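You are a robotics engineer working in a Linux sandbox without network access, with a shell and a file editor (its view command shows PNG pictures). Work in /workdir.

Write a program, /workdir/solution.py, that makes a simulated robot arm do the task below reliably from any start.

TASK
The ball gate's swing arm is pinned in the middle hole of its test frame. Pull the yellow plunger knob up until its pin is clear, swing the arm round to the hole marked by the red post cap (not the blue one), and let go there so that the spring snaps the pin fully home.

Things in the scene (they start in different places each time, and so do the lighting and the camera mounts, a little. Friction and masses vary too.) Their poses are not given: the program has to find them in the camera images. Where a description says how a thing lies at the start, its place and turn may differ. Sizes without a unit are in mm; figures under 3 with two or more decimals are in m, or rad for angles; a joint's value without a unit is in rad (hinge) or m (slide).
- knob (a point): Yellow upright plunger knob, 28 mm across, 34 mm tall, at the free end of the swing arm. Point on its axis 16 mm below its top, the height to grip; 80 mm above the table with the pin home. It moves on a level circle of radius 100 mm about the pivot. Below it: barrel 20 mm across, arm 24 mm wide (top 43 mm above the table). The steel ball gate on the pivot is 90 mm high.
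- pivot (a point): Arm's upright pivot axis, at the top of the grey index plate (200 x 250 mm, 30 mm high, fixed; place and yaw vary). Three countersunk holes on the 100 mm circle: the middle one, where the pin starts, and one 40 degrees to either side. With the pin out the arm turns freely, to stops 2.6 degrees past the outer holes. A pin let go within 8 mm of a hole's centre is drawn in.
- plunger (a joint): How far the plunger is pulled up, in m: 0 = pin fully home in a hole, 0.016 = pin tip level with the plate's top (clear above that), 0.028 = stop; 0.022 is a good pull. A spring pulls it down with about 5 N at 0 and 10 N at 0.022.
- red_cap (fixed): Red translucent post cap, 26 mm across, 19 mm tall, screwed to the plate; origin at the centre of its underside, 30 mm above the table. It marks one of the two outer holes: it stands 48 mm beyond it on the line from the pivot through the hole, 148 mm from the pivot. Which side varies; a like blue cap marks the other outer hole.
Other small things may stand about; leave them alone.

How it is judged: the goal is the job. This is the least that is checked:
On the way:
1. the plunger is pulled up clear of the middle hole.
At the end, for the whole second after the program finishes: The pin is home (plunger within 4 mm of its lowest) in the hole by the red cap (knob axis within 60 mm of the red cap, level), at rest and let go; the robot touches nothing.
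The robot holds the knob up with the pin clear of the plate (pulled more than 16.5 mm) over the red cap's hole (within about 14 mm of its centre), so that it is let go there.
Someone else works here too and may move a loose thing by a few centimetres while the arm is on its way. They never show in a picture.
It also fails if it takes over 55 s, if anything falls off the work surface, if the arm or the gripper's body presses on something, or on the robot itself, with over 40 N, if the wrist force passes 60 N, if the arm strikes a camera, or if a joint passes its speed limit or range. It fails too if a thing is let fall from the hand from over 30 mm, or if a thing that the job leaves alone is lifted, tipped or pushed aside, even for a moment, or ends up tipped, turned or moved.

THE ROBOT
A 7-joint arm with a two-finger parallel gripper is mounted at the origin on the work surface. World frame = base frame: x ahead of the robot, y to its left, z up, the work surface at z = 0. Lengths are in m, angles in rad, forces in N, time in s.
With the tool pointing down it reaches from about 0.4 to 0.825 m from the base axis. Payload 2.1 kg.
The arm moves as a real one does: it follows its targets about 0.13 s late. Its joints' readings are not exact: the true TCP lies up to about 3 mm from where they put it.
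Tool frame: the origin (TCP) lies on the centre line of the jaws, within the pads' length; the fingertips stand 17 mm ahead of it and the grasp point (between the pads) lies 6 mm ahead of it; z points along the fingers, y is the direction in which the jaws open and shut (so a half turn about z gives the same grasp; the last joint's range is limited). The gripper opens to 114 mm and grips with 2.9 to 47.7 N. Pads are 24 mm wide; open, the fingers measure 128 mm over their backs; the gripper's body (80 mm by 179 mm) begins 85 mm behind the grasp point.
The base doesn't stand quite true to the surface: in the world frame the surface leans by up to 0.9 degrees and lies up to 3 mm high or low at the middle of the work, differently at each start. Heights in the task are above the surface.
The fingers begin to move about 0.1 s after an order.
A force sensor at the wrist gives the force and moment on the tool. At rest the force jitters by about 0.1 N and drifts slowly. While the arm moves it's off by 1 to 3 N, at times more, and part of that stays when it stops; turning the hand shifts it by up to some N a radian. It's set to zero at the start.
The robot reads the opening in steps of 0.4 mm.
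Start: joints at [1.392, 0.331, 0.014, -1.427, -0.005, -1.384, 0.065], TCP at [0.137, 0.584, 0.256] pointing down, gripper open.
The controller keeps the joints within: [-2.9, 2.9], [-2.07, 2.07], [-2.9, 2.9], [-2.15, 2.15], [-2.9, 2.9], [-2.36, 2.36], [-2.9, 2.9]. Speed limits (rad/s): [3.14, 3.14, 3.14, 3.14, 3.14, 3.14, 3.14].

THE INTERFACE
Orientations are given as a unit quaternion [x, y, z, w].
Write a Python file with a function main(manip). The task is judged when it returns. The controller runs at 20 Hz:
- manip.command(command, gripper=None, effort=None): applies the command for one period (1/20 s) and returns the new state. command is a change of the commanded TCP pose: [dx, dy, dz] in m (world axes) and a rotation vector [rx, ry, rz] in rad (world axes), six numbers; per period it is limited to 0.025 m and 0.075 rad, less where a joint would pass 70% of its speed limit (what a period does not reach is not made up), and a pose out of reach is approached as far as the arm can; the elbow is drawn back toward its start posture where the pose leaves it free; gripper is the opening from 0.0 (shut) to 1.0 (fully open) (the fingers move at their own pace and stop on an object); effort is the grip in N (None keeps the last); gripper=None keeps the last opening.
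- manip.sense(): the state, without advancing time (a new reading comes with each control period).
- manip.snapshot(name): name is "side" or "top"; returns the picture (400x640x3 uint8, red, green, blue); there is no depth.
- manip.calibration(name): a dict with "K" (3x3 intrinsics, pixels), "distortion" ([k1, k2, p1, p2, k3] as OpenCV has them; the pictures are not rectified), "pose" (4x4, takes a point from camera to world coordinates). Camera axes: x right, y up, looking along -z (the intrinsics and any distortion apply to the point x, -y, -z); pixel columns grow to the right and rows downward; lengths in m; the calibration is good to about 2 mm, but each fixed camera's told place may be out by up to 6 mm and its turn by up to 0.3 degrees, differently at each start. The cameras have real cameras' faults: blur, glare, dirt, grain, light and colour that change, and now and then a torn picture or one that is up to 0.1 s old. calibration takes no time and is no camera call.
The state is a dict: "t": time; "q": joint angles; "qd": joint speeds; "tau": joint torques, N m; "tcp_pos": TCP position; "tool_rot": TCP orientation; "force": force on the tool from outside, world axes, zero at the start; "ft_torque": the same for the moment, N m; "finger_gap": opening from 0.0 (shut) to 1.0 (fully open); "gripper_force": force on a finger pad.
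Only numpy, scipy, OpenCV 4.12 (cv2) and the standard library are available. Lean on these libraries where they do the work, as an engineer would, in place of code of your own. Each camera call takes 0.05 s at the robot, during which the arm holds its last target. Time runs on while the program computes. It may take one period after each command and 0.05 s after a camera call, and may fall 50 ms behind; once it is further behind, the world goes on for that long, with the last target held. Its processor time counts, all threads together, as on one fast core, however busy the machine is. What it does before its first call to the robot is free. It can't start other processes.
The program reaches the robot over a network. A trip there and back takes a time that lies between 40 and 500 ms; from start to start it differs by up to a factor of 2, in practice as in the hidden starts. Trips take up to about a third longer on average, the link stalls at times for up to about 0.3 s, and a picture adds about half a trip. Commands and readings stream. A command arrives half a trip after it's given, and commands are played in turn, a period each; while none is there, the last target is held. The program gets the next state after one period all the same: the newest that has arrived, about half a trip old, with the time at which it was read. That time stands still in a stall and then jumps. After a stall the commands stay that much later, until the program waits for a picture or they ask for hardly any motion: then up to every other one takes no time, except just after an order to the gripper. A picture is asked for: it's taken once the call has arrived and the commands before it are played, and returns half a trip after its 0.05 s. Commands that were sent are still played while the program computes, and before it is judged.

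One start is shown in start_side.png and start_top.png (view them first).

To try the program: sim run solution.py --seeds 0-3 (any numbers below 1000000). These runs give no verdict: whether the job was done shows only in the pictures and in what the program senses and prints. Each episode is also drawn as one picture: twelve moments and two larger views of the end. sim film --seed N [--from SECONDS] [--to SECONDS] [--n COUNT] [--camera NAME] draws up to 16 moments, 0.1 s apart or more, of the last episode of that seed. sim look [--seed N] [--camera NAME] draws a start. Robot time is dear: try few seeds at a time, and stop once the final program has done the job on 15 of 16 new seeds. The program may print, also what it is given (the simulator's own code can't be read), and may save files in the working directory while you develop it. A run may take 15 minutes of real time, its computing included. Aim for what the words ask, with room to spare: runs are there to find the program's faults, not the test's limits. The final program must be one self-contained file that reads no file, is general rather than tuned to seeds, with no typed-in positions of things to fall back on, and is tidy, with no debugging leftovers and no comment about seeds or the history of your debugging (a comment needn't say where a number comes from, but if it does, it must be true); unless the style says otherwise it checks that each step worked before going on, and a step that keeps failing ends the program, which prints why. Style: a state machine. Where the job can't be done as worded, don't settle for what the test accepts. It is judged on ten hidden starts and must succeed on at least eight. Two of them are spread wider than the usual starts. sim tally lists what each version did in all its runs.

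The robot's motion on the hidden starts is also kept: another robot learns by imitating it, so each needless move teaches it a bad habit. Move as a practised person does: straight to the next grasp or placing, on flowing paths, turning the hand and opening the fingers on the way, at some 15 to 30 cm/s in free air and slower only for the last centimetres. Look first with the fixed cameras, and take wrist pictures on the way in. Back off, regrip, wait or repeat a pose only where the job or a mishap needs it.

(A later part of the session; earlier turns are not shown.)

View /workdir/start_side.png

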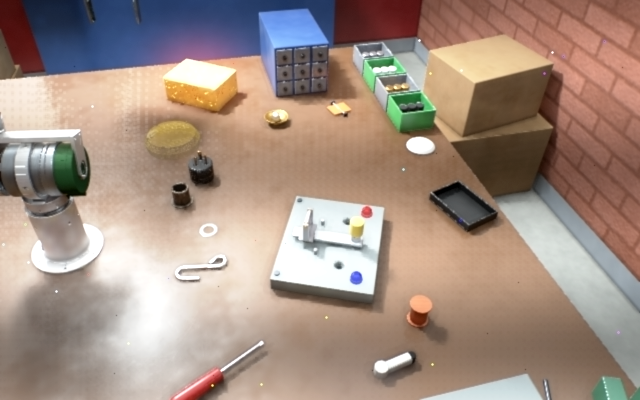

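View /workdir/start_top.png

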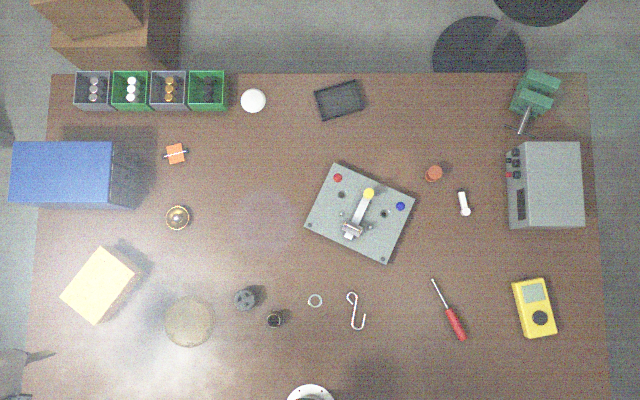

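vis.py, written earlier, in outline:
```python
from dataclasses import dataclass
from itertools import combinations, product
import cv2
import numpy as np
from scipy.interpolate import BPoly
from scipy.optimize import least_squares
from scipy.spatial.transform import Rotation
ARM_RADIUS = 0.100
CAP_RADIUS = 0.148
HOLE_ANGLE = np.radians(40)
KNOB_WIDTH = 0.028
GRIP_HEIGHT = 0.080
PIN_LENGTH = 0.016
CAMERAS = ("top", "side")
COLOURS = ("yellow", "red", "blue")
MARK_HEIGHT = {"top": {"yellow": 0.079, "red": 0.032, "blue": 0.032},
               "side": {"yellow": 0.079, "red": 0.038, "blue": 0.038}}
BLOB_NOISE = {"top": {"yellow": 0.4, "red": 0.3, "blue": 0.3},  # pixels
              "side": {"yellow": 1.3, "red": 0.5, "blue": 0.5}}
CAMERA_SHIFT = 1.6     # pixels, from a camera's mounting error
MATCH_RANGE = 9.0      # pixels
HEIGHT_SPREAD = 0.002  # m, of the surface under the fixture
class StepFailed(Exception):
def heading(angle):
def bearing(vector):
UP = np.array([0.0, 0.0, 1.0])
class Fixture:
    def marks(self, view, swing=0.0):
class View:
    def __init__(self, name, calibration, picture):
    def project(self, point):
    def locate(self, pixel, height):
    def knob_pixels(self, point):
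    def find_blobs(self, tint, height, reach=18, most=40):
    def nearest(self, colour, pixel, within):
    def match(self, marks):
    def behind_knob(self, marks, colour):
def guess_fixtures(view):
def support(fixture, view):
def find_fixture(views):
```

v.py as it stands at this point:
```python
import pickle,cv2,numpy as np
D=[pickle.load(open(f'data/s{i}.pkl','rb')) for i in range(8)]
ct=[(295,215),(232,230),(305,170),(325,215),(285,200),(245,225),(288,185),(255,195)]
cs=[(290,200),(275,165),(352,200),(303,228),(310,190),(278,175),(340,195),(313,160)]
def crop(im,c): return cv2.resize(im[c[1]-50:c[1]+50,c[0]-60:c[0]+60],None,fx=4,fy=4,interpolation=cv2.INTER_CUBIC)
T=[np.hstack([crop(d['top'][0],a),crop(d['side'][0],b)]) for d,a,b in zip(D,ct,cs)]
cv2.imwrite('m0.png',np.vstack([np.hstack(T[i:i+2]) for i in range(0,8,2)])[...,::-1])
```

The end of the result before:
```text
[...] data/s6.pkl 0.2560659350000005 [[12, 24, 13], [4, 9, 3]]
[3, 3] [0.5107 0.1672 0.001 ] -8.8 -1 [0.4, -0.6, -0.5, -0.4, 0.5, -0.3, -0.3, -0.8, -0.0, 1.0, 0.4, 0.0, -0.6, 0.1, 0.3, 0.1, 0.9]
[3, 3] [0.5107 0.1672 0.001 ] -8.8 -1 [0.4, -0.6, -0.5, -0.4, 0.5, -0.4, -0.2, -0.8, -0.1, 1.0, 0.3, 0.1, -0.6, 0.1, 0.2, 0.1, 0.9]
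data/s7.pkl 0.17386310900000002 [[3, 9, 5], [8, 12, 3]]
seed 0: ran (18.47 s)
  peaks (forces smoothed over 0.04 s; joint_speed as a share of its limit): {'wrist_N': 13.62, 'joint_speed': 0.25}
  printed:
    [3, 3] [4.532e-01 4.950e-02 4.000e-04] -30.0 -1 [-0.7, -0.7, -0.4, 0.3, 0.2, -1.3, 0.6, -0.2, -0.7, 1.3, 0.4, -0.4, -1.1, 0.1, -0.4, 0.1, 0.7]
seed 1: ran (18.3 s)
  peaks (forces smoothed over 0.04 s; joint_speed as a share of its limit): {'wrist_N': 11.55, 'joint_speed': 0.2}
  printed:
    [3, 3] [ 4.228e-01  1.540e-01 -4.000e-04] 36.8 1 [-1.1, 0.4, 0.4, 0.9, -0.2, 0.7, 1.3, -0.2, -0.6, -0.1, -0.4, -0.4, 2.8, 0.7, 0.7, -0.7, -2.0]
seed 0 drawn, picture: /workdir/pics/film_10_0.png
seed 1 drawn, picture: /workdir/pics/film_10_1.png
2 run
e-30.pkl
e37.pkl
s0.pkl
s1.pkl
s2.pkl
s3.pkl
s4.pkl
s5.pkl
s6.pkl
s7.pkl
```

```bash
cd /workdir; cat > lg.py <<'E'
import pickle,sys,numpy as np
from vis import *
np.set_printoptions(suppress=True,linewidth=200,formatter={'float':lambda x:'%6.1f'%x})
F,L,_=pickle.load(open(sys.argv[1],'rb'))
for i,s in enumerate(L):
  if i%(12 if s['tag']=='go' and i<100 else 3): continue
  y=s['yaw'];M=np.array([heading(y),heading(y+np.pi/2),UP])
  print(i,'%-5s %.2f'%(s['tag'],s['t']),M@(s['tcp_pos']-s['cmd'])*1e3,M@s['force'],M@s['ft_torque']*100,'gap %.1f gf %.1f q7 %.2f'%(s['finger_gap']*114,s['gripper_force'],s['q'][6]))
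E
python3 lg.py data/e-30.pkl; python3 lg.py data/e37.pkl
```

View /workdir/pics/film_10_0.png

```text
0 go    0.79 [  -0.5    0.0    0.0] [  -0.0   -0.0   -0.1] [  -0.2   -0.6    0.3] gap 114.2 gf 0.0 q7 0.07
12 go    1.41 [ -64.2    9.4    0.8] [  -0.9    1.1   -0.7] [   0.9    3.0   -0.3] gap 81.4 gf 0.0 q7 0.04
24 go    2.02 [-107.8   42.4    2.5] [   0.0   -0.0    0.1] [   0.8    1.9    0.2] gap 62.8 gf 0.0 q7 -0.17
36 go    2.58 [-122.2   93.9    5.5] [  -3.8    0.8    0.5] [  10.4   26.9    0.2] gap 62.8 gf 0.0 q7 -0.44
48 go    3.21 [ -61.4   86.4   13.2] [   0.1   -1.4    0.1] [  -0.6   -2.3    0.3] gap 62.8 gf 0.0 q7 -0.78
60 go    3.79 [ -25.6   55.5   23.8] [   0.6   -0.9    0.3] [  -0.3   -1.8   -0.1] gap 62.8 gf 0.0 q7 -0.99
72 go    4.37 [  -8.6   23.9   34.9] [  -0.8   -0.1   -0.6] [  -1.1   -1.3   -0.4] gap 62.8 gf 0.0 q7 -1.08
84 go    4.99 [  -0.2    4.9   34.5] [   1.3    0.5    0.2] [   0.8   -1.7   -0.3] gap 62.8 gf 0.0 q7 -1.09
96 go    5.62 [   1.9    0.2   25.8] [  -0.3    0.3    0.3] [  -0.1   -0.8    0.5] gap 62.8 gf 0.0 q7 -1.07
102 go    5.92 [   2.3   -0.7   19.1] [   1.1   -0.1    0.5] [   0.1   -2.7   -0.3] gap 62.8 gf 0.0 q7 -1.06
105 go    6.06 [   2.3   -0.8   15.4] [   0.6    0.5   -0.1] [   0.7   -2.3   -0.0] gap 62.8 gf 0.0 q7 -1.05
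108 go    6.22 [   2.4   -0.8   10.8] [   0.9   -0.9    0.3] [   0.5   -2.6    0.4] gap 62.8 gf 0.0 q7 -1.04
111 wait  6.36 [   2.4   -0.8    6.8] [   0.5    0.0   -0.0] [   0.9   -2.8   -0.2] gap 62.8 gf 0.0 q7 -1.04
114 wait  6.52 [   2.4   -0.8    3.9] [   0.1   -0.5   -0.2] [   0.9   -1.5    0.2] gap 62.8 gf 0.0 q7 -1.04
117 wait  6.67 [   2.4   -0.8    2.7] [   0.6    0.3   -0.0] [   1.8   -1.4   -0.7] gap 62.8 gf 0.0 q7 -1.03
120 wait  6.82 [   2.3   -0.9    2.1] [   0.3    0.2   -0.2] [   0.9   -0.8   -0.0] gap 62.8 gf 0.0 q7 -1.03
123 wait  6.92 [   2.2   -1.0    1.7] [  -0.1    0.1    0.2] [   0.9   -1.1   -0.0] gap 62.8 gf 0.0 q7 -1.03
126 close 7.12 [   2.1   -1.1    1.2] [   0.1    0.2    0.0] [   1.1   -1.2   -0.1] gap 62.8 gf 0.0 q7 -1.03
129 close 7.27 [   2.2   -0.9    1.8] [   0.0    0.3   -0.2] [   1.4   -2.1   -0.4] gap 62.8 gf 0.0 q7 -1.03
132 close 7.39 [   2.3   -0.9    2.2] [   0.4    0.1    0.2] [   0.3   -2.7    0.2] gap 62.8 gf 0.0 q7 -1.03
135 close 7.54 [   2.4   -0.9    2.5] [   0.5    0.5   -0.1] [   1.0   -2.6   -0.7] gap 52.1 gf 0.0 q7 -1.02
138 close 7.67 [   2.4   -0.8    2.6] [   0.6    0.3   -0.4] [   1.5   -3.0   -0.2] gap 35.8 gf 0.0 q7 -1.02
141 close 7.88 [  -0.1   -1.3    2.5] [  -2.2    0.4    2.0] [  -1.9   58.9    0.1] gap 28.2 gf 5.0 q7 -1.02
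144 close 8.02 [  -0.0   -1.0    2.5] [  -3.5   -0.4    2.9] [  -7.5   92.0    2.7] gap 28.2 gf 5.0 q7 -1.02
147 close 8.17 [   0.0   -0.8    2.5] [  -5.0   -0.4    3.8] [ -11.0  120.4    5.5] gap 28.2 gf 5.0 q7 -1.02
150 firm  8.32 [   0.0   -0.9    2.5] [  -4.9   -0.3    3.8] [ -10.5  120.8    5.1] gap 28.2 gf 5.0 q7 -1.02
153 firm  8.47 [   0.0   -0.8    2.5] [  -5.0   -0.4    3.9] [ -10.8  120.6    5.1] gap 28.2 gf 5.0 q7 -1.02
156 firm  8.60 [  -0.0   -0.8    2.5] [  -4.6   -0.4    3.7] [ -12.7  128.9    7.9] gap 27.4 gf 30.0 q7 -1.02
159 firm  8.75 [  -0.0   -0.9    2.5] [  -4.8   -0.5    3.7] [ -12.4  127.4    6.8] gap 27.4 gf 30.0 q7 -1.02
162 firm  8.92 [  -0.0   -0.9    2.5] [  -4.8   -0.5    3.8] [ -12.2  126.7    7.8] gap 27.4 gf 30.0 q7 -1.01
165 probe 9.04 [  -1.5   -0.9    2.5] [  -4.7   -0.4    3.8] [ -12.5  126.2    7.1] gap 27.4 gf 30.0 q7 -1.01
168 probe 9.22 [  -1.5   -0.9    2.5] [  -4.7   -0.6    3.9] [ -12.8  126.7    6.6] gap 27.4 gf 30.0 q7 -1.01
171 probe 9.35 [  -1.5   -0.9    2.5] [  -4.7   -0.5    3.8] [ -12.3  127.1    6.9] gap 27.4 gf 30.0 q7 -1.01
174 probe 9.45 [  -1.5   -0.9    2.4] [  -5.5   -0.3    5.1] [  -6.8  139.9    8.4] gap 27.4 gf 30.0 q7 -1.01
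177 probe 9.67 [  -1.4   -0.8    2.4] [  -6.3   -0.8    7.1] [ -10.9  156.6    7.2] gap 27.4 gf 30.0 q7 -1.01
180 probe 9.82 [   1.6   -0.9    2.4] [  -6.5   -0.7    7.6] [ -13.1  161.1    6.7] gap 27.4 gf 30.0 q7 -1.01
183 probe 9.96 [   1.6   -0.8    2.4] [  -6.6   -1.0    7.3] [ -16.1  163.9    8.2] gap 27.4 gf 30.0 q7 -1.01
186 probe 10.11 [   1.5   -0.7    2.5] [  -5.8   -0.8    5.2] [ -15.4  147.4    9.4] gap 27.4 gf 30.0 q7 -1.01
189 probe 10.27 [   1.4   -1.0    2.5] [  -3.7   -0.3    2.7] [  -7.9  111.6    7.3] gap 27.4 gf 30.0 q7 -1.01
192 probe 10.41 [   1.4   -1.0    2.5] [  -4.2   -0.6    3.4] [ -14.0  124.7    8.4] gap 27.4 gf 30.0 q7 -1.01
195 probe 10.55 [  -0.1   -1.0    2.5] [  -4.5   -0.6    3.7] [ -16.3  137.1    9.6] gap 27.4 gf 30.0 q7 -1.00
198 probe 10.72 [  -0.1   -1.0    2.5] [  -4.5   -0.7    3.8] [ -16.2  136.5    8.8] gap 27.4 gf 30.0 q7 -1.00
201 probe 10.86 [  -0.1   -1.0    2.5] [  -5.1   -0.5    4.8] [ -10.2  148.7   10.2] gap 27.4 gf 30.0 q7 -1.00
204 probe 10.94 [  -0.1   -1.0    2.5] [  -5.4   -0.4    5.3] [  -9.6  153.1    9.9] gap 27.4 gf 30.0 q7 -1.00
207 pull  11.17 [  -0.0   -1.0    2.2] [  -6.1   -0.7    6.3] [ -13.3  161.9    7.9] gap 27.4 gf 30.0 q7 -1.00
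210 pull  11.30 [  -0.0   -1.0   -1.7] [  -6.2   -0.8    6.9] [ -15.3  166.5    7.9] gap 27.4 gf 30.0 q7 -1.00
213 pull  11.45 [  -0.0   -1.0   -8.6] [  -6.5   -0.8    7.2] [ -16.6  170.5    8.6] gap 27.4 gf 30.0 q7 -1.00
216 pull  11.62 [  -0.1   -1.0  -15.3] [  -5.1   -0.4    2.2] [  -8.0  137.4    8.2] gap 27.4 gf 30.0 q7 -1.00
219 pull  11.77 [  -0.3   -2.0  -17.6] [  -1.4   -0.2   -5.5] [   5.7   55.3   -1.3] gap 27.4 gf 30.0 q7 -0.99
222 up    11.89 [  -0.1   -2.2  -11.6] [  -1.7   -0.2   -7.4] [   5.5   71.9   -6.3] gap 27.4 gf 30.0 q7 -0.99
225 up    12.07 [  -0.0   -1.7   -3.2] [  -3.3    0.3   -8.8] [  -1.9   94.5   -2.2] gap 27.4 gf 30.0 q7 -1.00
228 up    12.22 [   0.1   -1.4    0.3] [  -4.6    0.0   -9.1] [  -4.5  117.4   -0.5] gap 27.4 gf 30.0 q7 -1.00
231 swing 12.32 [   0.1   -0.9    1.0] [  -5.3    0.4   -9.4] [  -4.3  125.4    0.1] gap 27.4 gf 30.0 q7 -1.00
234 swing 12.52 [   0.1    2.3    1.1] [  -5.1    0.2   -9.6] [  -9.0  125.1   -0.9] gap 27.4 gf 30.0 q7 -1.00
237 swing 12.62 [  -0.3    9.1    1.1] [  -5.2   -0.2   -9.3] [ -17.0  125.2   -0.5] gap 27.4 gf 30.0 q7 -1.00
240 swing 12.81 [  -1.6   18.5    1.5] [  -5.5   -0.7   -9.6] [ -37.5  127.8   10.2] gap 27.4 gf 30.0 q7 -1.00
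243 swing 12.93 [  -3.7   27.2    2.3] [  -6.3   -3.4   -9.9] [ -83.1  164.5   21.8] gap 27.4 gf 30.0 q7 -0.98
246 swing 13.10 [  -5.0   30.8    2.5] [  -7.6   -2.5  -10.2] [ -88.7  164.3   21.7] gap 27.4 gf 30.0 q7 -0.92
249 swing 13.26 [  -5.7   31.3    2.5] [  -7.7   -3.7   -9.7] [-103.1  166.0   26.1] gap 27.4 gf 30.0 q7 -0.83
252 swing 13.38 [  -6.1   31.3    2.4] [  -7.7   -3.8  -10.4] [-112.6  167.3   31.3] gap 27.4 gf 30.0 q7 -0.76
255 swing 13.57 [  -4.3   22.9    2.5] [  -7.6   -4.6  -10.2] [-116.3  174.5   39.0] gap 27.4 gf 30.0 q7 -0.64
258 swing 13.71 [  -3.2   15.4    2.6] [  -7.0   -5.0  -10.1] [-112.9  181.9   43.1] gap 27.4 gf 30.0 q7 -0.56
261 swing 13.87 [  -2.6    7.4    2.7] [  -7.2   -4.8   -9.5] [-109.2  190.8   47.4] gap 27.4 gf 30.0 q7 -0.49
264 swing 14.01 [  -2.5    3.0    2.7] [  -6.9   -4.1   -9.2] [-105.5  192.4   49.7] gap 27.4 gf 30.0 q7 -0.45
267 swing 14.14 [  -2.6    1.8    2.8] [  -6.3   -3.9  -10.0] [-110.1  176.7   52.3] gap 27.4 gf 30.0 q7 -0.43
270 swing 14.30 [  -2.5    1.3    2.9] [  -6.8   -3.8   -9.7] [-106.2  187.6   50.9] gap 27.4 gf 30.0 q7 -0.43
273 open  14.47 [  -2.6    1.3    2.9] [  -6.5   -3.9   -9.7] [-107.3  186.5   51.0] gap 27.4 gf 30.0 q7 -0.43
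276 open  14.60 [  -2.6    1.3    2.9] [  -6.7   -3.8   -9.7] [-107.3  186.6   51.0] gap 27.4 gf 30.0 q7 -0.43
279 open  14.72 [  -2.4    1.5    2.9] [  -5.4   -5.5   -8.8] [ -79.7  149.0    6.6] gap 28.2 gf 5.3 q7 -0.42
282 open  14.92 [   7.6    6.9    7.0] [   1.5    0.7   -0.2] [   4.2   -1.0   -0.9] gap 49.9 gf 0.0 q7 -0.41
285 open  15.04 [   7.4    3.4    6.8] [   1.3    0.2    0.1] [   0.2   -4.8   -1.6] gap 61.6 gf 0.0 q7 -0.41
288 out   15.22 [   5.0    4.3    1.4] [   1.6    1.1   -0.2] [   3.0   -6.7   -1.0] gap 62.8 gf 0.0 q7 -0.41
291 out   15.30 [   2.9    3.6  -10.0] [   1.2    0.8   -0.3] [   4.4   -3.3   -2.4] gap 62.8 gf 0.0 q7 -0.40
294 out   15.50 [   2.2    1.8  -26.0] [   1.7    0.8    0.1] [   3.0   -6.5   -0.8] gap 62.8 gf 0.0 q7 -0.40
297 out   15.66 [   1.3   -1.3  -38.9] [   2.4    1.8   -1.2] [   4.3   -6.4   -1.5] gap 62.8 gf 0.0 q7 -0.40
300 out   15.82 [   1.5   -1.2  -39.5] [   1.5    1.1   -0.2] [   3.8   -6.0   -1.0] gap 62.8 gf 0.0 q7 -0.40
303 out   15.95 [   2.5    1.2  -33.5] [   1.1    1.3   -0.3] [   4.1   -6.9    0.1] gap 62.8 gf 0.0 q7 -0.39
0 go    0.70 [  -0.5    0.0    0.0] [  -0.0    0.2   -0.3] [   0.1    0.7    0.2] gap 114.2 gf 0.0 q7 0.07
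12 go    1.35 [ -43.1    8.4    1.8] [  -0.5   -0.0    0.4] [  -0.5    3.3    0.0] gap 76.9 gf 0.0 q7 0.05
24 go    1.95 [ -74.7   34.8    2.5] [   1.3    1.5   -0.8] [   0.0    1.4    0.1] gap 62.8 gf 0.0 q7 -0.15
36 go    2.54 [ -62.2   64.7    5.7] [  -0.4    1.1    0.3] [   0.3    0.9    0.3] gap 62.8 gf 0.0 q7 -0.48
48 go    3.11 [ -29.3   70.2   13.3] [   0.7   -0.8   -0.4] [   0.9    1.7   -0.7] gap 62.8 gf 0.0 q7 -0.83
60 go    3.75 [  -2.7   35.5   21.9] [   2.4    0.2   -0.1] [  -0.9    1.3   -0.1] gap 62.8 gf 0.0 q7 -1.18
72 go    4.35 [   2.1    8.8   33.1] [   1.0   -0.1    0.8] [  -0.6    1.1    0.1] gap 62.8 gf 0.0 q7 -1.42
84 go    4.93 [   2.8    0.2   34.0] [   0.3    0.5    0.1] [   0.4    1.3   -1.4] gap 62.8 gf 0.0 q7 -1.58
96 go    5.55 [   2.0   -3.7   25.5] [   1.5   -0.3    0.6] [   1.2    1.2   -0.7] gap 62.8 gf 0.0 q7 -1.69
102 go    5.84 [   1.8   -4.1   19.3] [   1.2    0.4    0.2] [   1.7    1.6   -1.1] gap 62.8 gf 0.0 q7 -1.73
105 go    6.00 [   1.8   -4.1   14.9] [  -0.3    0.4    0.5] [   1.1    1.4   -1.6] gap 62.8 gf 0.0 q7 -1.74
108 go    6.16 [   1.8   -4.1   10.4] [   1.5    0.5   -0.3] [   1.1    2.0   -0.6] gap 62.8 gf 0.0 q7 -1.75
111 wait  6.30 [   1.8   -4.2    6.6] [   1.1    0.5   -0.4] [   1.7    1.5   -0.9] gap 62.8 gf 0.0 q7 -1.76
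114 wait  6.45 [   1.8   -4.1    4.0] [   1.2    0.4   -0.2] [   1.0    1.2   -1.3] gap 62.8 gf 0.0 q7 -1.77
117 wait  6.57 [   1.8   -4.1    3.1] [   1.3    0.7    0.0] [   1.2    1.6   -1.7] gap 62.8 gf 0.0 q7 -1.77
120 wait  6.74 [   1.8   -4.1    2.8] [   1.2    0.4    0.2] [   0.7    1.1   -2.2] gap 62.8 gf 0.0 q7 -1.77
123 wait  6.88 [   1.8   -4.1    2.8] [   1.4    0.6    0.1] [   0.8    1.6   -2.1] gap 62.8 gf 0.0 q7 -1.77
126 close 7.05 [   1.8   -4.1    2.7] [   1.4    0.3    0.0] [   0.7    1.3   -1.9] gap 62.8 gf 0.0 q7 -1.77
129 close 7.21 [   1.8   -4.1    2.7] [   1.2    0.4    0.1] [   0.5    1.2   -1.8] gap 62.8 gf 0.0 q7 -1.77
132 close 7.34 [   1.7   -4.1    2.6] [   1.3    0.6    0.2] [   1.3    0.8   -1.9] gap 61.3 gf 0.0 q7 -1.77
135 close 7.49 [   1.7   -4.2    2.5] [   1.1    0.5    0.1] [   1.3    1.8   -1.4] gap 43.8 gf 0.0 q7 -1.77
138 close 7.63 [   1.8   -4.1    2.5] [   1.3    0.5    0.2] [  -0.1    1.5   -2.7] gap 28.2 gf 5.0 q7 -1.77
141 close 7.77 [   1.8   -4.1    2.5] [   1.3    0.4    0.4] [   1.0    3.2   -1.8] gap 28.2 gf 5.0 q7 -1.77
144 close 7.96 [   1.8   -4.2    2.5] [   1.2    0.3    0.5] [   2.5    5.4   -2.2] gap 28.2 gf 5.0 q7 -1.77
147 close 8.10 [   1.8   -4.1    2.5] [   1.1    0.4    1.0] [   3.5    7.0   -2.1] gap 28.2 gf 5.0 q7 -1.77
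150 firm  8.18 [   1.8   -4.1    2.5] [   1.4    0.3    1.4] [   4.0    5.9   -1.7] gap 28.2 gf 5.0 q7 -1.77
153 firm  8.38 [   1.8   -4.1    2.5] [   1.2    0.5    2.1] [   4.5    6.0   -1.4] gap 28.2 gf 5.0 q7 -1.77
156 firm  8.53 [   1.8   -4.1    2.5] [   1.1    0.6    2.5] [   6.5   10.6   -1.9] gap 27.4 gf 30.0 q7 -1.77
159 firm  8.71 [   1.8   -4.1    2.5] [   1.2    0.4    1.9] [   4.3    8.7   -2.0] gap 27.4 gf 30.0 q7 -1.77
162 firm  8.82 [   1.8   -4.1    2.5] [   1.3    0.4    1.6] [   2.3    6.6   -1.4] gap 27.4 gf 30.0 q7 -1.77
165 probe 8.98 [   0.3   -4.1    2.5] [   1.6    0.6    0.9] [   0.8    3.2   -1.4] gap 27.4 gf 30.0 q7 -1.77
168 probe 9.13 [   0.3   -4.1    2.5] [   1.6    0.5    0.5] [   0.8    2.8   -1.2] gap 27.4 gf 30.0 q7 -1.77
171 probe 9.30 [   0.3   -4.1    2.5] [   1.6    0.4    0.5] [  -0.9    5.4   -1.2] gap 27.4 gf 30.0 q7 -1.77
174 probe 9.44 [   0.2   -4.1    2.5] [   1.4    0.3    0.5] [  -3.7    4.0   -1.1] gap 27.4 gf 30.0 q7 -1.77
177 probe 9.59 [   0.3   -4.0    2.6] [   1.4    0.2   -1.5] [  -7.1    4.3   -1.0] gap 27.4 gf 30.0 q7 -1.77
180 probe 9.76 [   3.3   -4.0    2.6] [   1.2    0.2   -2.4] [  -7.9    3.3    1.1] gap 27.4 gf 30.0 q7 -1.77
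183 probe 9.88 [   3.4   -4.0    2.6] [   0.4    0.4   -2.0] [  -4.7   17.6    2.0] gap 27.4 gf 30.0 q7 -1.77
186 probe 10.06 [   3.4   -4.1    2.5] [  -0.5    0.6   -0.4] [   1.2   38.4    1.4] gap 27.4 gf 30.0 q7 -1.77
189 probe 10.21 [   3.3   -4.1    2.6] [   0.2    0.4   -0.2] [  -1.1   31.9   -0.4] gap 27.4 gf 30.0 q7 -1.77
192 probe 10.36 [   3.2   -4.1    2.6] [   1.5    0.1   -1.6] [  -5.7   11.0   -0.9] gap 27.4 gf 30.0 q7 -1.77
195 probe 10.50 [   1.7   -4.0    2.6] [   1.9    0.1   -2.1] [  -6.4    8.7   -0.9] gap 27.4 gf 30.0 q7 -1.77
198 probe 10.63 [   1.7   -4.0    2.6] [   2.0    0.1   -2.6] [  -6.1    9.0   -0.9] gap 27.4 gf 30.0 q7 -1.77
201 probe 10.81 [   1.7   -4.0    2.6] [   1.9    0.1   -2.6] [  -6.8   10.4   -1.2] gap 27.4 gf 30.0 q7 -1.77
204 probe 10.95 [   1.6   -3.9    2.6] [   3.2   -0.0   -3.1] [ -11.4  -14.3    0.3] gap 27.4 gf 30.0 q7 -1.77
207 pull  11.03 [   1.6   -3.8    2.4] [   3.4    0.1   -4.6] [  -8.7  -24.5    3.1] gap 27.4 gf 30.0 q7 -1.77
210 pull  11.24 [   1.7   -4.0   -0.9] [   3.1    0.5   -5.0] [  -2.8  -22.2    2.2] gap 27.4 gf 30.0 q7 -1.77
213 pull  11.40 [   1.7   -4.1   -7.9] [   3.0    0.1   -5.1] [  -3.7  -24.1    1.7] gap 27.4 gf 30.0 q7 -1.77
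216 pull  11.54 [   1.7   -4.1  -13.8] [   2.6    0.3   -5.0] [  -3.5  -36.1    1.9] gap 27.4 gf 30.0 q7 -1.76
219 pull  11.69 [   1.8   -4.1  -13.4] [   3.1    0.5   -7.0] [  -8.8  -53.2    1.3] gap 27.4 gf 29.9 q7 -1.76
222 up    11.82 [   1.8   -4.1   -8.5] [   4.3    0.1   -7.2] [ -11.5  -62.0    1.9] gap 27.4 gf 29.9 q7 -1.76
225 up    11.95 [   1.8   -4.1   -2.9] [   4.6   -0.6   -8.0] [ -15.3  -67.9    1.8] gap 27.4 gf 29.9 q7 -1.76
228 up    12.13 [   1.8   -4.2    1.7] [   4.9   -0.2   -9.7] [ -17.4  -75.2    1.8] gap 27.4 gf 30.0 q7 -1.76
231 swing 12.25 [   1.8   -4.4    2.3] [   5.3   -0.1   -9.7] [ -16.7  -79.0    1.8] gap 27.4 gf 30.0 q7 -1.76
234 swing 12.45 [   1.7   -7.6    2.6] [   5.0   -0.6   -9.5] [ -22.7  -78.5    3.4] gap 27.4 gf 30.0 q7 -1.76
237 swing 12.60 [   0.9  -14.4    2.7] [   5.0   -0.8   -9.4] [ -28.4  -76.4    3.9] gap 27.4 gf 30.0 q7 -1.76
240 swing 12.73 [  -0.6  -22.8    3.2] [   3.4   -1.1   -9.1] [ -25.5  -53.7    0.4] gap 27.4 gf 30.0 q7 -1.77
243 swing 12.88 [  -2.8  -31.0    3.8] [   3.2   -1.4   -9.8] [ -21.2  -34.2   -2.3] gap 27.4 gf 30.0 q7 -1.80
246 swing 13.03 [  -4.7  -35.9    3.7] [   3.4   -0.9   -8.9] [ -26.6  -42.0   -2.6] gap 27.4 gf 30.0 q7 -1.85
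249 swing 13.19 [  -5.1  -36.4    3.9] [   4.5   -0.9   -9.2] [ -27.8  -49.5   -1.3] gap 27.4 gf 30.0 q7 -1.93
252 swing 13.32 [  -4.9  -35.0    4.0] [   5.5   -1.8  -10.5] [ -28.2  -55.1   -2.3] gap 27.4 gf 29.9 q7 -2.01
255 swing 13.48 [  -3.0  -28.4    4.1] [   3.3   -0.3   -9.8] [ -23.9  -62.6   -2.9] gap 27.4 gf 29.9 q7 -2.11
258 swing 13.65 [  -1.0  -19.0    4.2] [   5.1   -2.1  -10.5] [ -23.1  -68.9   -0.0] gap 27.4 gf 29.9 q7 -2.20
261 swing 13.79 [   0.0  -11.5    4.3] [   4.7   -1.5   -9.9] [ -21.5  -72.9    1.8] gap 27.4 gf 29.9 q7 -2.27
264 swing 13.95 [   0.3   -6.4    4.1] [   5.5   -0.4   -9.9] [ -19.1  -81.9    3.8] gap 27.4 gf 29.9 q7 -2.31
267 swing 14.10 [   0.4   -4.6    3.6] [   5.5   -1.1   -9.6] [ -27.6  -89.8    7.9] gap 27.4 gf 29.9 q7 -2.32
270 swing 14.25 [   0.3   -4.4    3.7] [   6.3   -1.6   -9.4] [ -29.6 -107.7    9.3] gap 27.4 gf 29.9 q7 -2.32
273 open  14.38 [   0.3   -4.3    3.8] [   7.1   -1.6   -9.5] [ -36.6 -122.4   13.1] gap 27.4 gf 29.9 q7 -2.33
276 open  14.48 [   0.3   -4.1    3.9] [   7.4   -1.7  -10.0] [ -41.0 -126.9   15.5] gap 27.4 gf 29.9 q7 -2.33
279 open  14.63 [   0.3   -3.9    4.0] [   7.6   -2.4   -9.9] [ -46.9 -132.4   17.4] gap 27.4 gf 29.9 q7 -2.33
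282 open  14.84 [  -6.4   -5.9    4.7] [   2.0   -0.4    0.3] [  -3.9    3.7   -4.0] gap 48.7 gf 0.0 q7 -2.33
285 open  15.00 [  -3.4   -3.6    4.1] [   1.2   -0.6    0.6] [   0.7    1.1   -2.2] gap 62.0 gf 0.0 q7 -2.33
288 out   15.16 [  -1.9   -3.5   -0.4] [   1.6    0.3    0.1] [   1.4    1.0   -2.5] gap 62.8 gf 0.0 q7 -2.33
291 out   15.31 [  -1.5   -3.9  -11.5] [   1.9    0.3   -0.3] [   2.3    1.6   -2.9] gap 62.8 gf 0.0 q7 -2.33
294 out   15.43 [  -1.3   -4.1  -26.3] [   1.3    0.0    0.4] [   2.6    1.6   -3.2] gap 62.8 gf 0.0 q7 -2.33
297 out   15.53 [  -1.5   -4.1  -41.1] [   2.1    0.4   -0.5] [   0.4    0.0   -2.9] gap 62.8 gf 0.0 q7 -2.33
300 out   15.73 [  -1.5   -4.2  -41.0] [   2.8    0.6   -1.3] [   1.4    1.3   -3.5] gap 62.8 gf 0.0 q7 -2.34
303 out   15.89 [  -1.3   -4.4  -32.5] [   1.8    0.2   -0.9] [   1.1    1.0   -2.6] gap 62.8 gf 0.0 q7 -2.34
```

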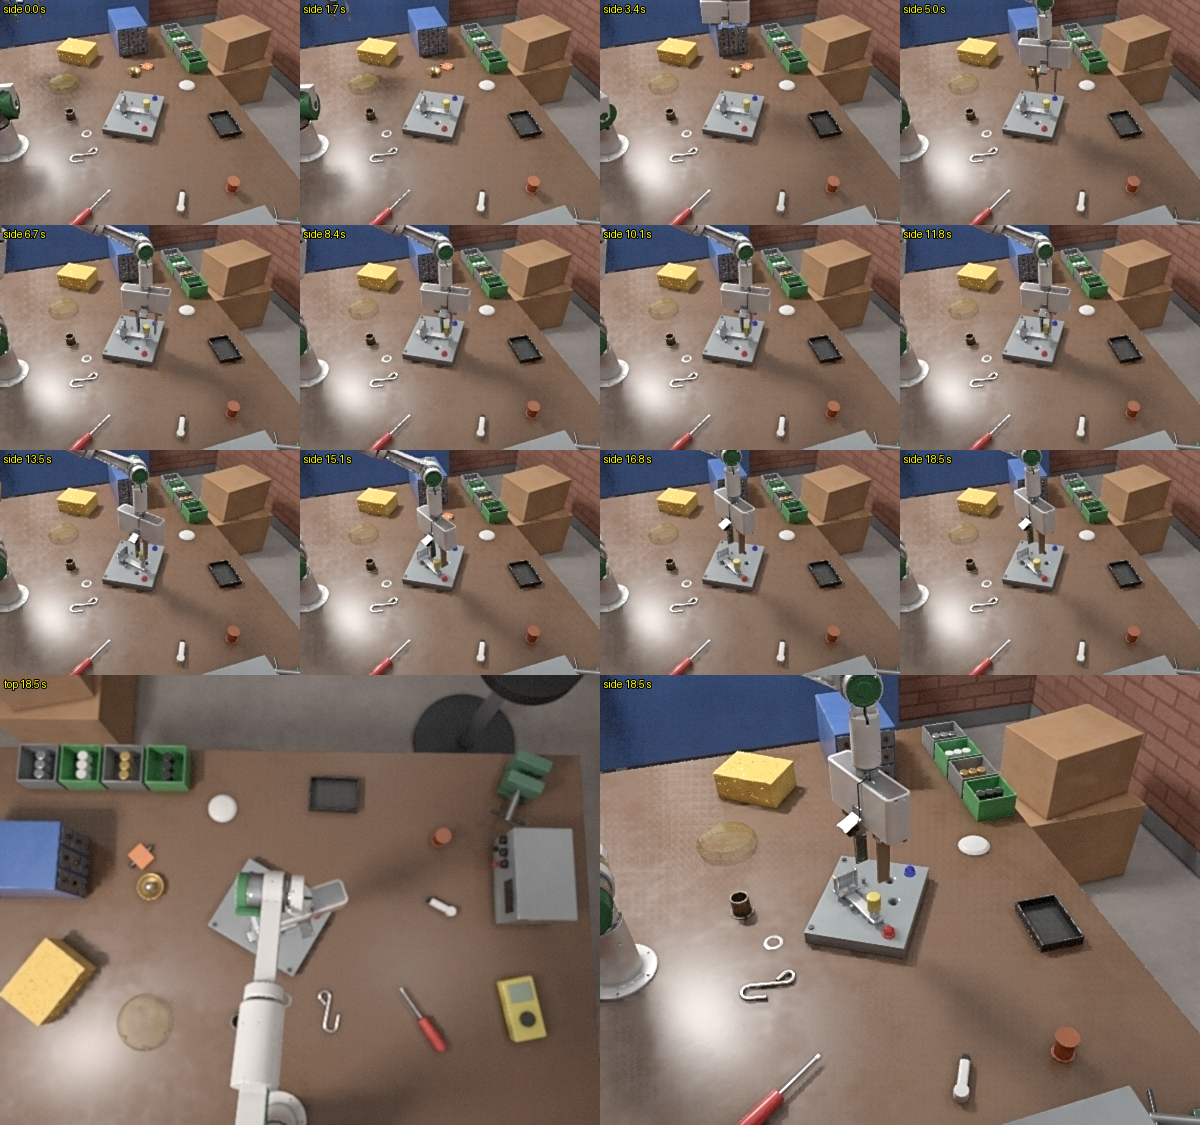

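```bash
cd /workdir; cat > v.py <<'E'
import pickle,numpy as np
from vis import *
np.set_printoptions(precision=4,suppress=True)
for i in range(8):
  s=pickle.load(open(f'data/s{i}.pkl','rb'))['s']; print(s['tcp_pos'],s['tool_rot'],s['q'])
for f in ('e-30','e37'):
  F,L,P=pickle.load(open(f'data/{f}.pkl','rb')); F=Fixture(**F)
  print(L[0]['cmd'],L[2]['tcp_pos'],L[0]['cmd']+L[135]['tcp_pos']-L[135]['cmd'])
  for i in (0,135,270):
    s=L[i];R=Rotation.from_quat(s['tool_rot']).as_matrix();print(s['q'],R[:,2],bearing(R[:,1])-s['yaw'],s['q'][6]+bearing(R[:,1])-bearing(s['tcp_pos']))
  v=View(*P[1]); m=F.marks(v,F.side*HOLE_ANGLE); print({c:b-v.project(m[c]) for c,b in v.match(m).items()}, v.project(m['yellow']+.016*UP)-v.project(m['yellow']))
E
python3 v.py
```

```text
[0.135  0.5861 0.2529] [ 0.783   0.622  -0.0007 -0.0002] [ 1.3923  0.3348  0.0173 -1.4273 -0.0045 -1.3803  0.0669]
[0.1329 0.5865 0.2527] [ 0.7831  0.622  -0.0022 -0.0018] [ 1.3934  0.3348  0.0174 -1.4273 -0.0001 -1.3803  0.0673]
[0.1355 0.586  0.2529] [ 0.7832  0.6217 -0.0007 -0.0002] [ 1.3916  0.3348  0.0173 -1.4273 -0.0045 -1.3802  0.0668]
[0.1356 0.5829 0.2535] [ 0.7833  0.6216 -0.002   0.0009] [ 1.3905  0.3306  0.0172 -1.4315 -0.0044 -1.3837  0.0659]
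[0.1344 0.5861 0.2554] [ 0.7827  0.6223  0.0009 -0.0016] [ 1.3933  0.3306  0.0173 -1.4273 -0.0046 -1.3803  0.0671]
[0.1349 0.5861 0.2529] [ 0.783   0.622  -0.0007 -0.0002] [ 1.3924  0.3348  0.0173 -1.4273 -0.0045 -1.3803  0.067 ]
[0.1322 0.5849 0.2509] [ 0.7829  0.6221 -0.0038 -0.0006] [ 1.3938  0.3347  0.0175 -1.4315  0.0003 -1.3802  0.0673]
[0.1357 0.584  0.2535] [ 0.7835  0.6214 -0.0007 -0.0001] [ 1.3906  0.3306  0.0172 -1.4316 -0.0046 -1.3803  0.0668]
[0.1355 0.586  0.2529] [0.1351 0.5861 0.2529] [0.1371 0.5841 0.2554]
[ 1.3923  0.3348  0.0173 -1.4272 -0.0047 -1.3803  0.0669] [-0.0012 -0.0005 -1.    ] 8.949081392484182e-06 -1.5056139946666172
[ 0.1581  0.3703 -0.1171 -1.7829  0.0507 -0.9902 -1.0237] [ 0.0011  0.0002 -1.    ] -0.0016715910848542626 -1.5450937037579657
[ 0.1314  0.2606 -0.1673 -1.877   0.0561 -1.0144 -0.43  ] [-0.0061  0.0049 -1.    ] 0.021385907739553067 -1.5459013913969328
{'yellow': array([0.0343, 0.378 ]), 'red': array([-0.8271,  0.4705]), 'blue': array([-0.7006,  0.1406])} [-0.3234 -5.6148]
[0.1331 0.5864 0.2527] [0.1327 0.5865 0.2528] [0.137  0.5841 0.2553]
[ 1.3937  0.3347  0.0174 -1.4273  0.     -1.3803  0.0673] [-0.0058  0.0002 -1.    ] -7.722905379156653e-05 -1.5089610091158603
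[ 0.4982  0.3696 -0.0454 -1.7787  0.0223 -0.9891 -1.7676] [ 0.0032  0.0041 -1.    ] -0.0017047703919980117 -1.5227547183436068
[ 0.5321  0.2634  0.0525 -1.8596 -0.0098 -1.0124 -2.3242] [ 0.0025  0.0081 -1.    ] 0.0009558655829629004 -1.4912158946044038
{'yellow': array([ 1.0951, -0.7547]), 'blue': array([1.0816, 2.6244])} [-0.5856 -5.3057]
```

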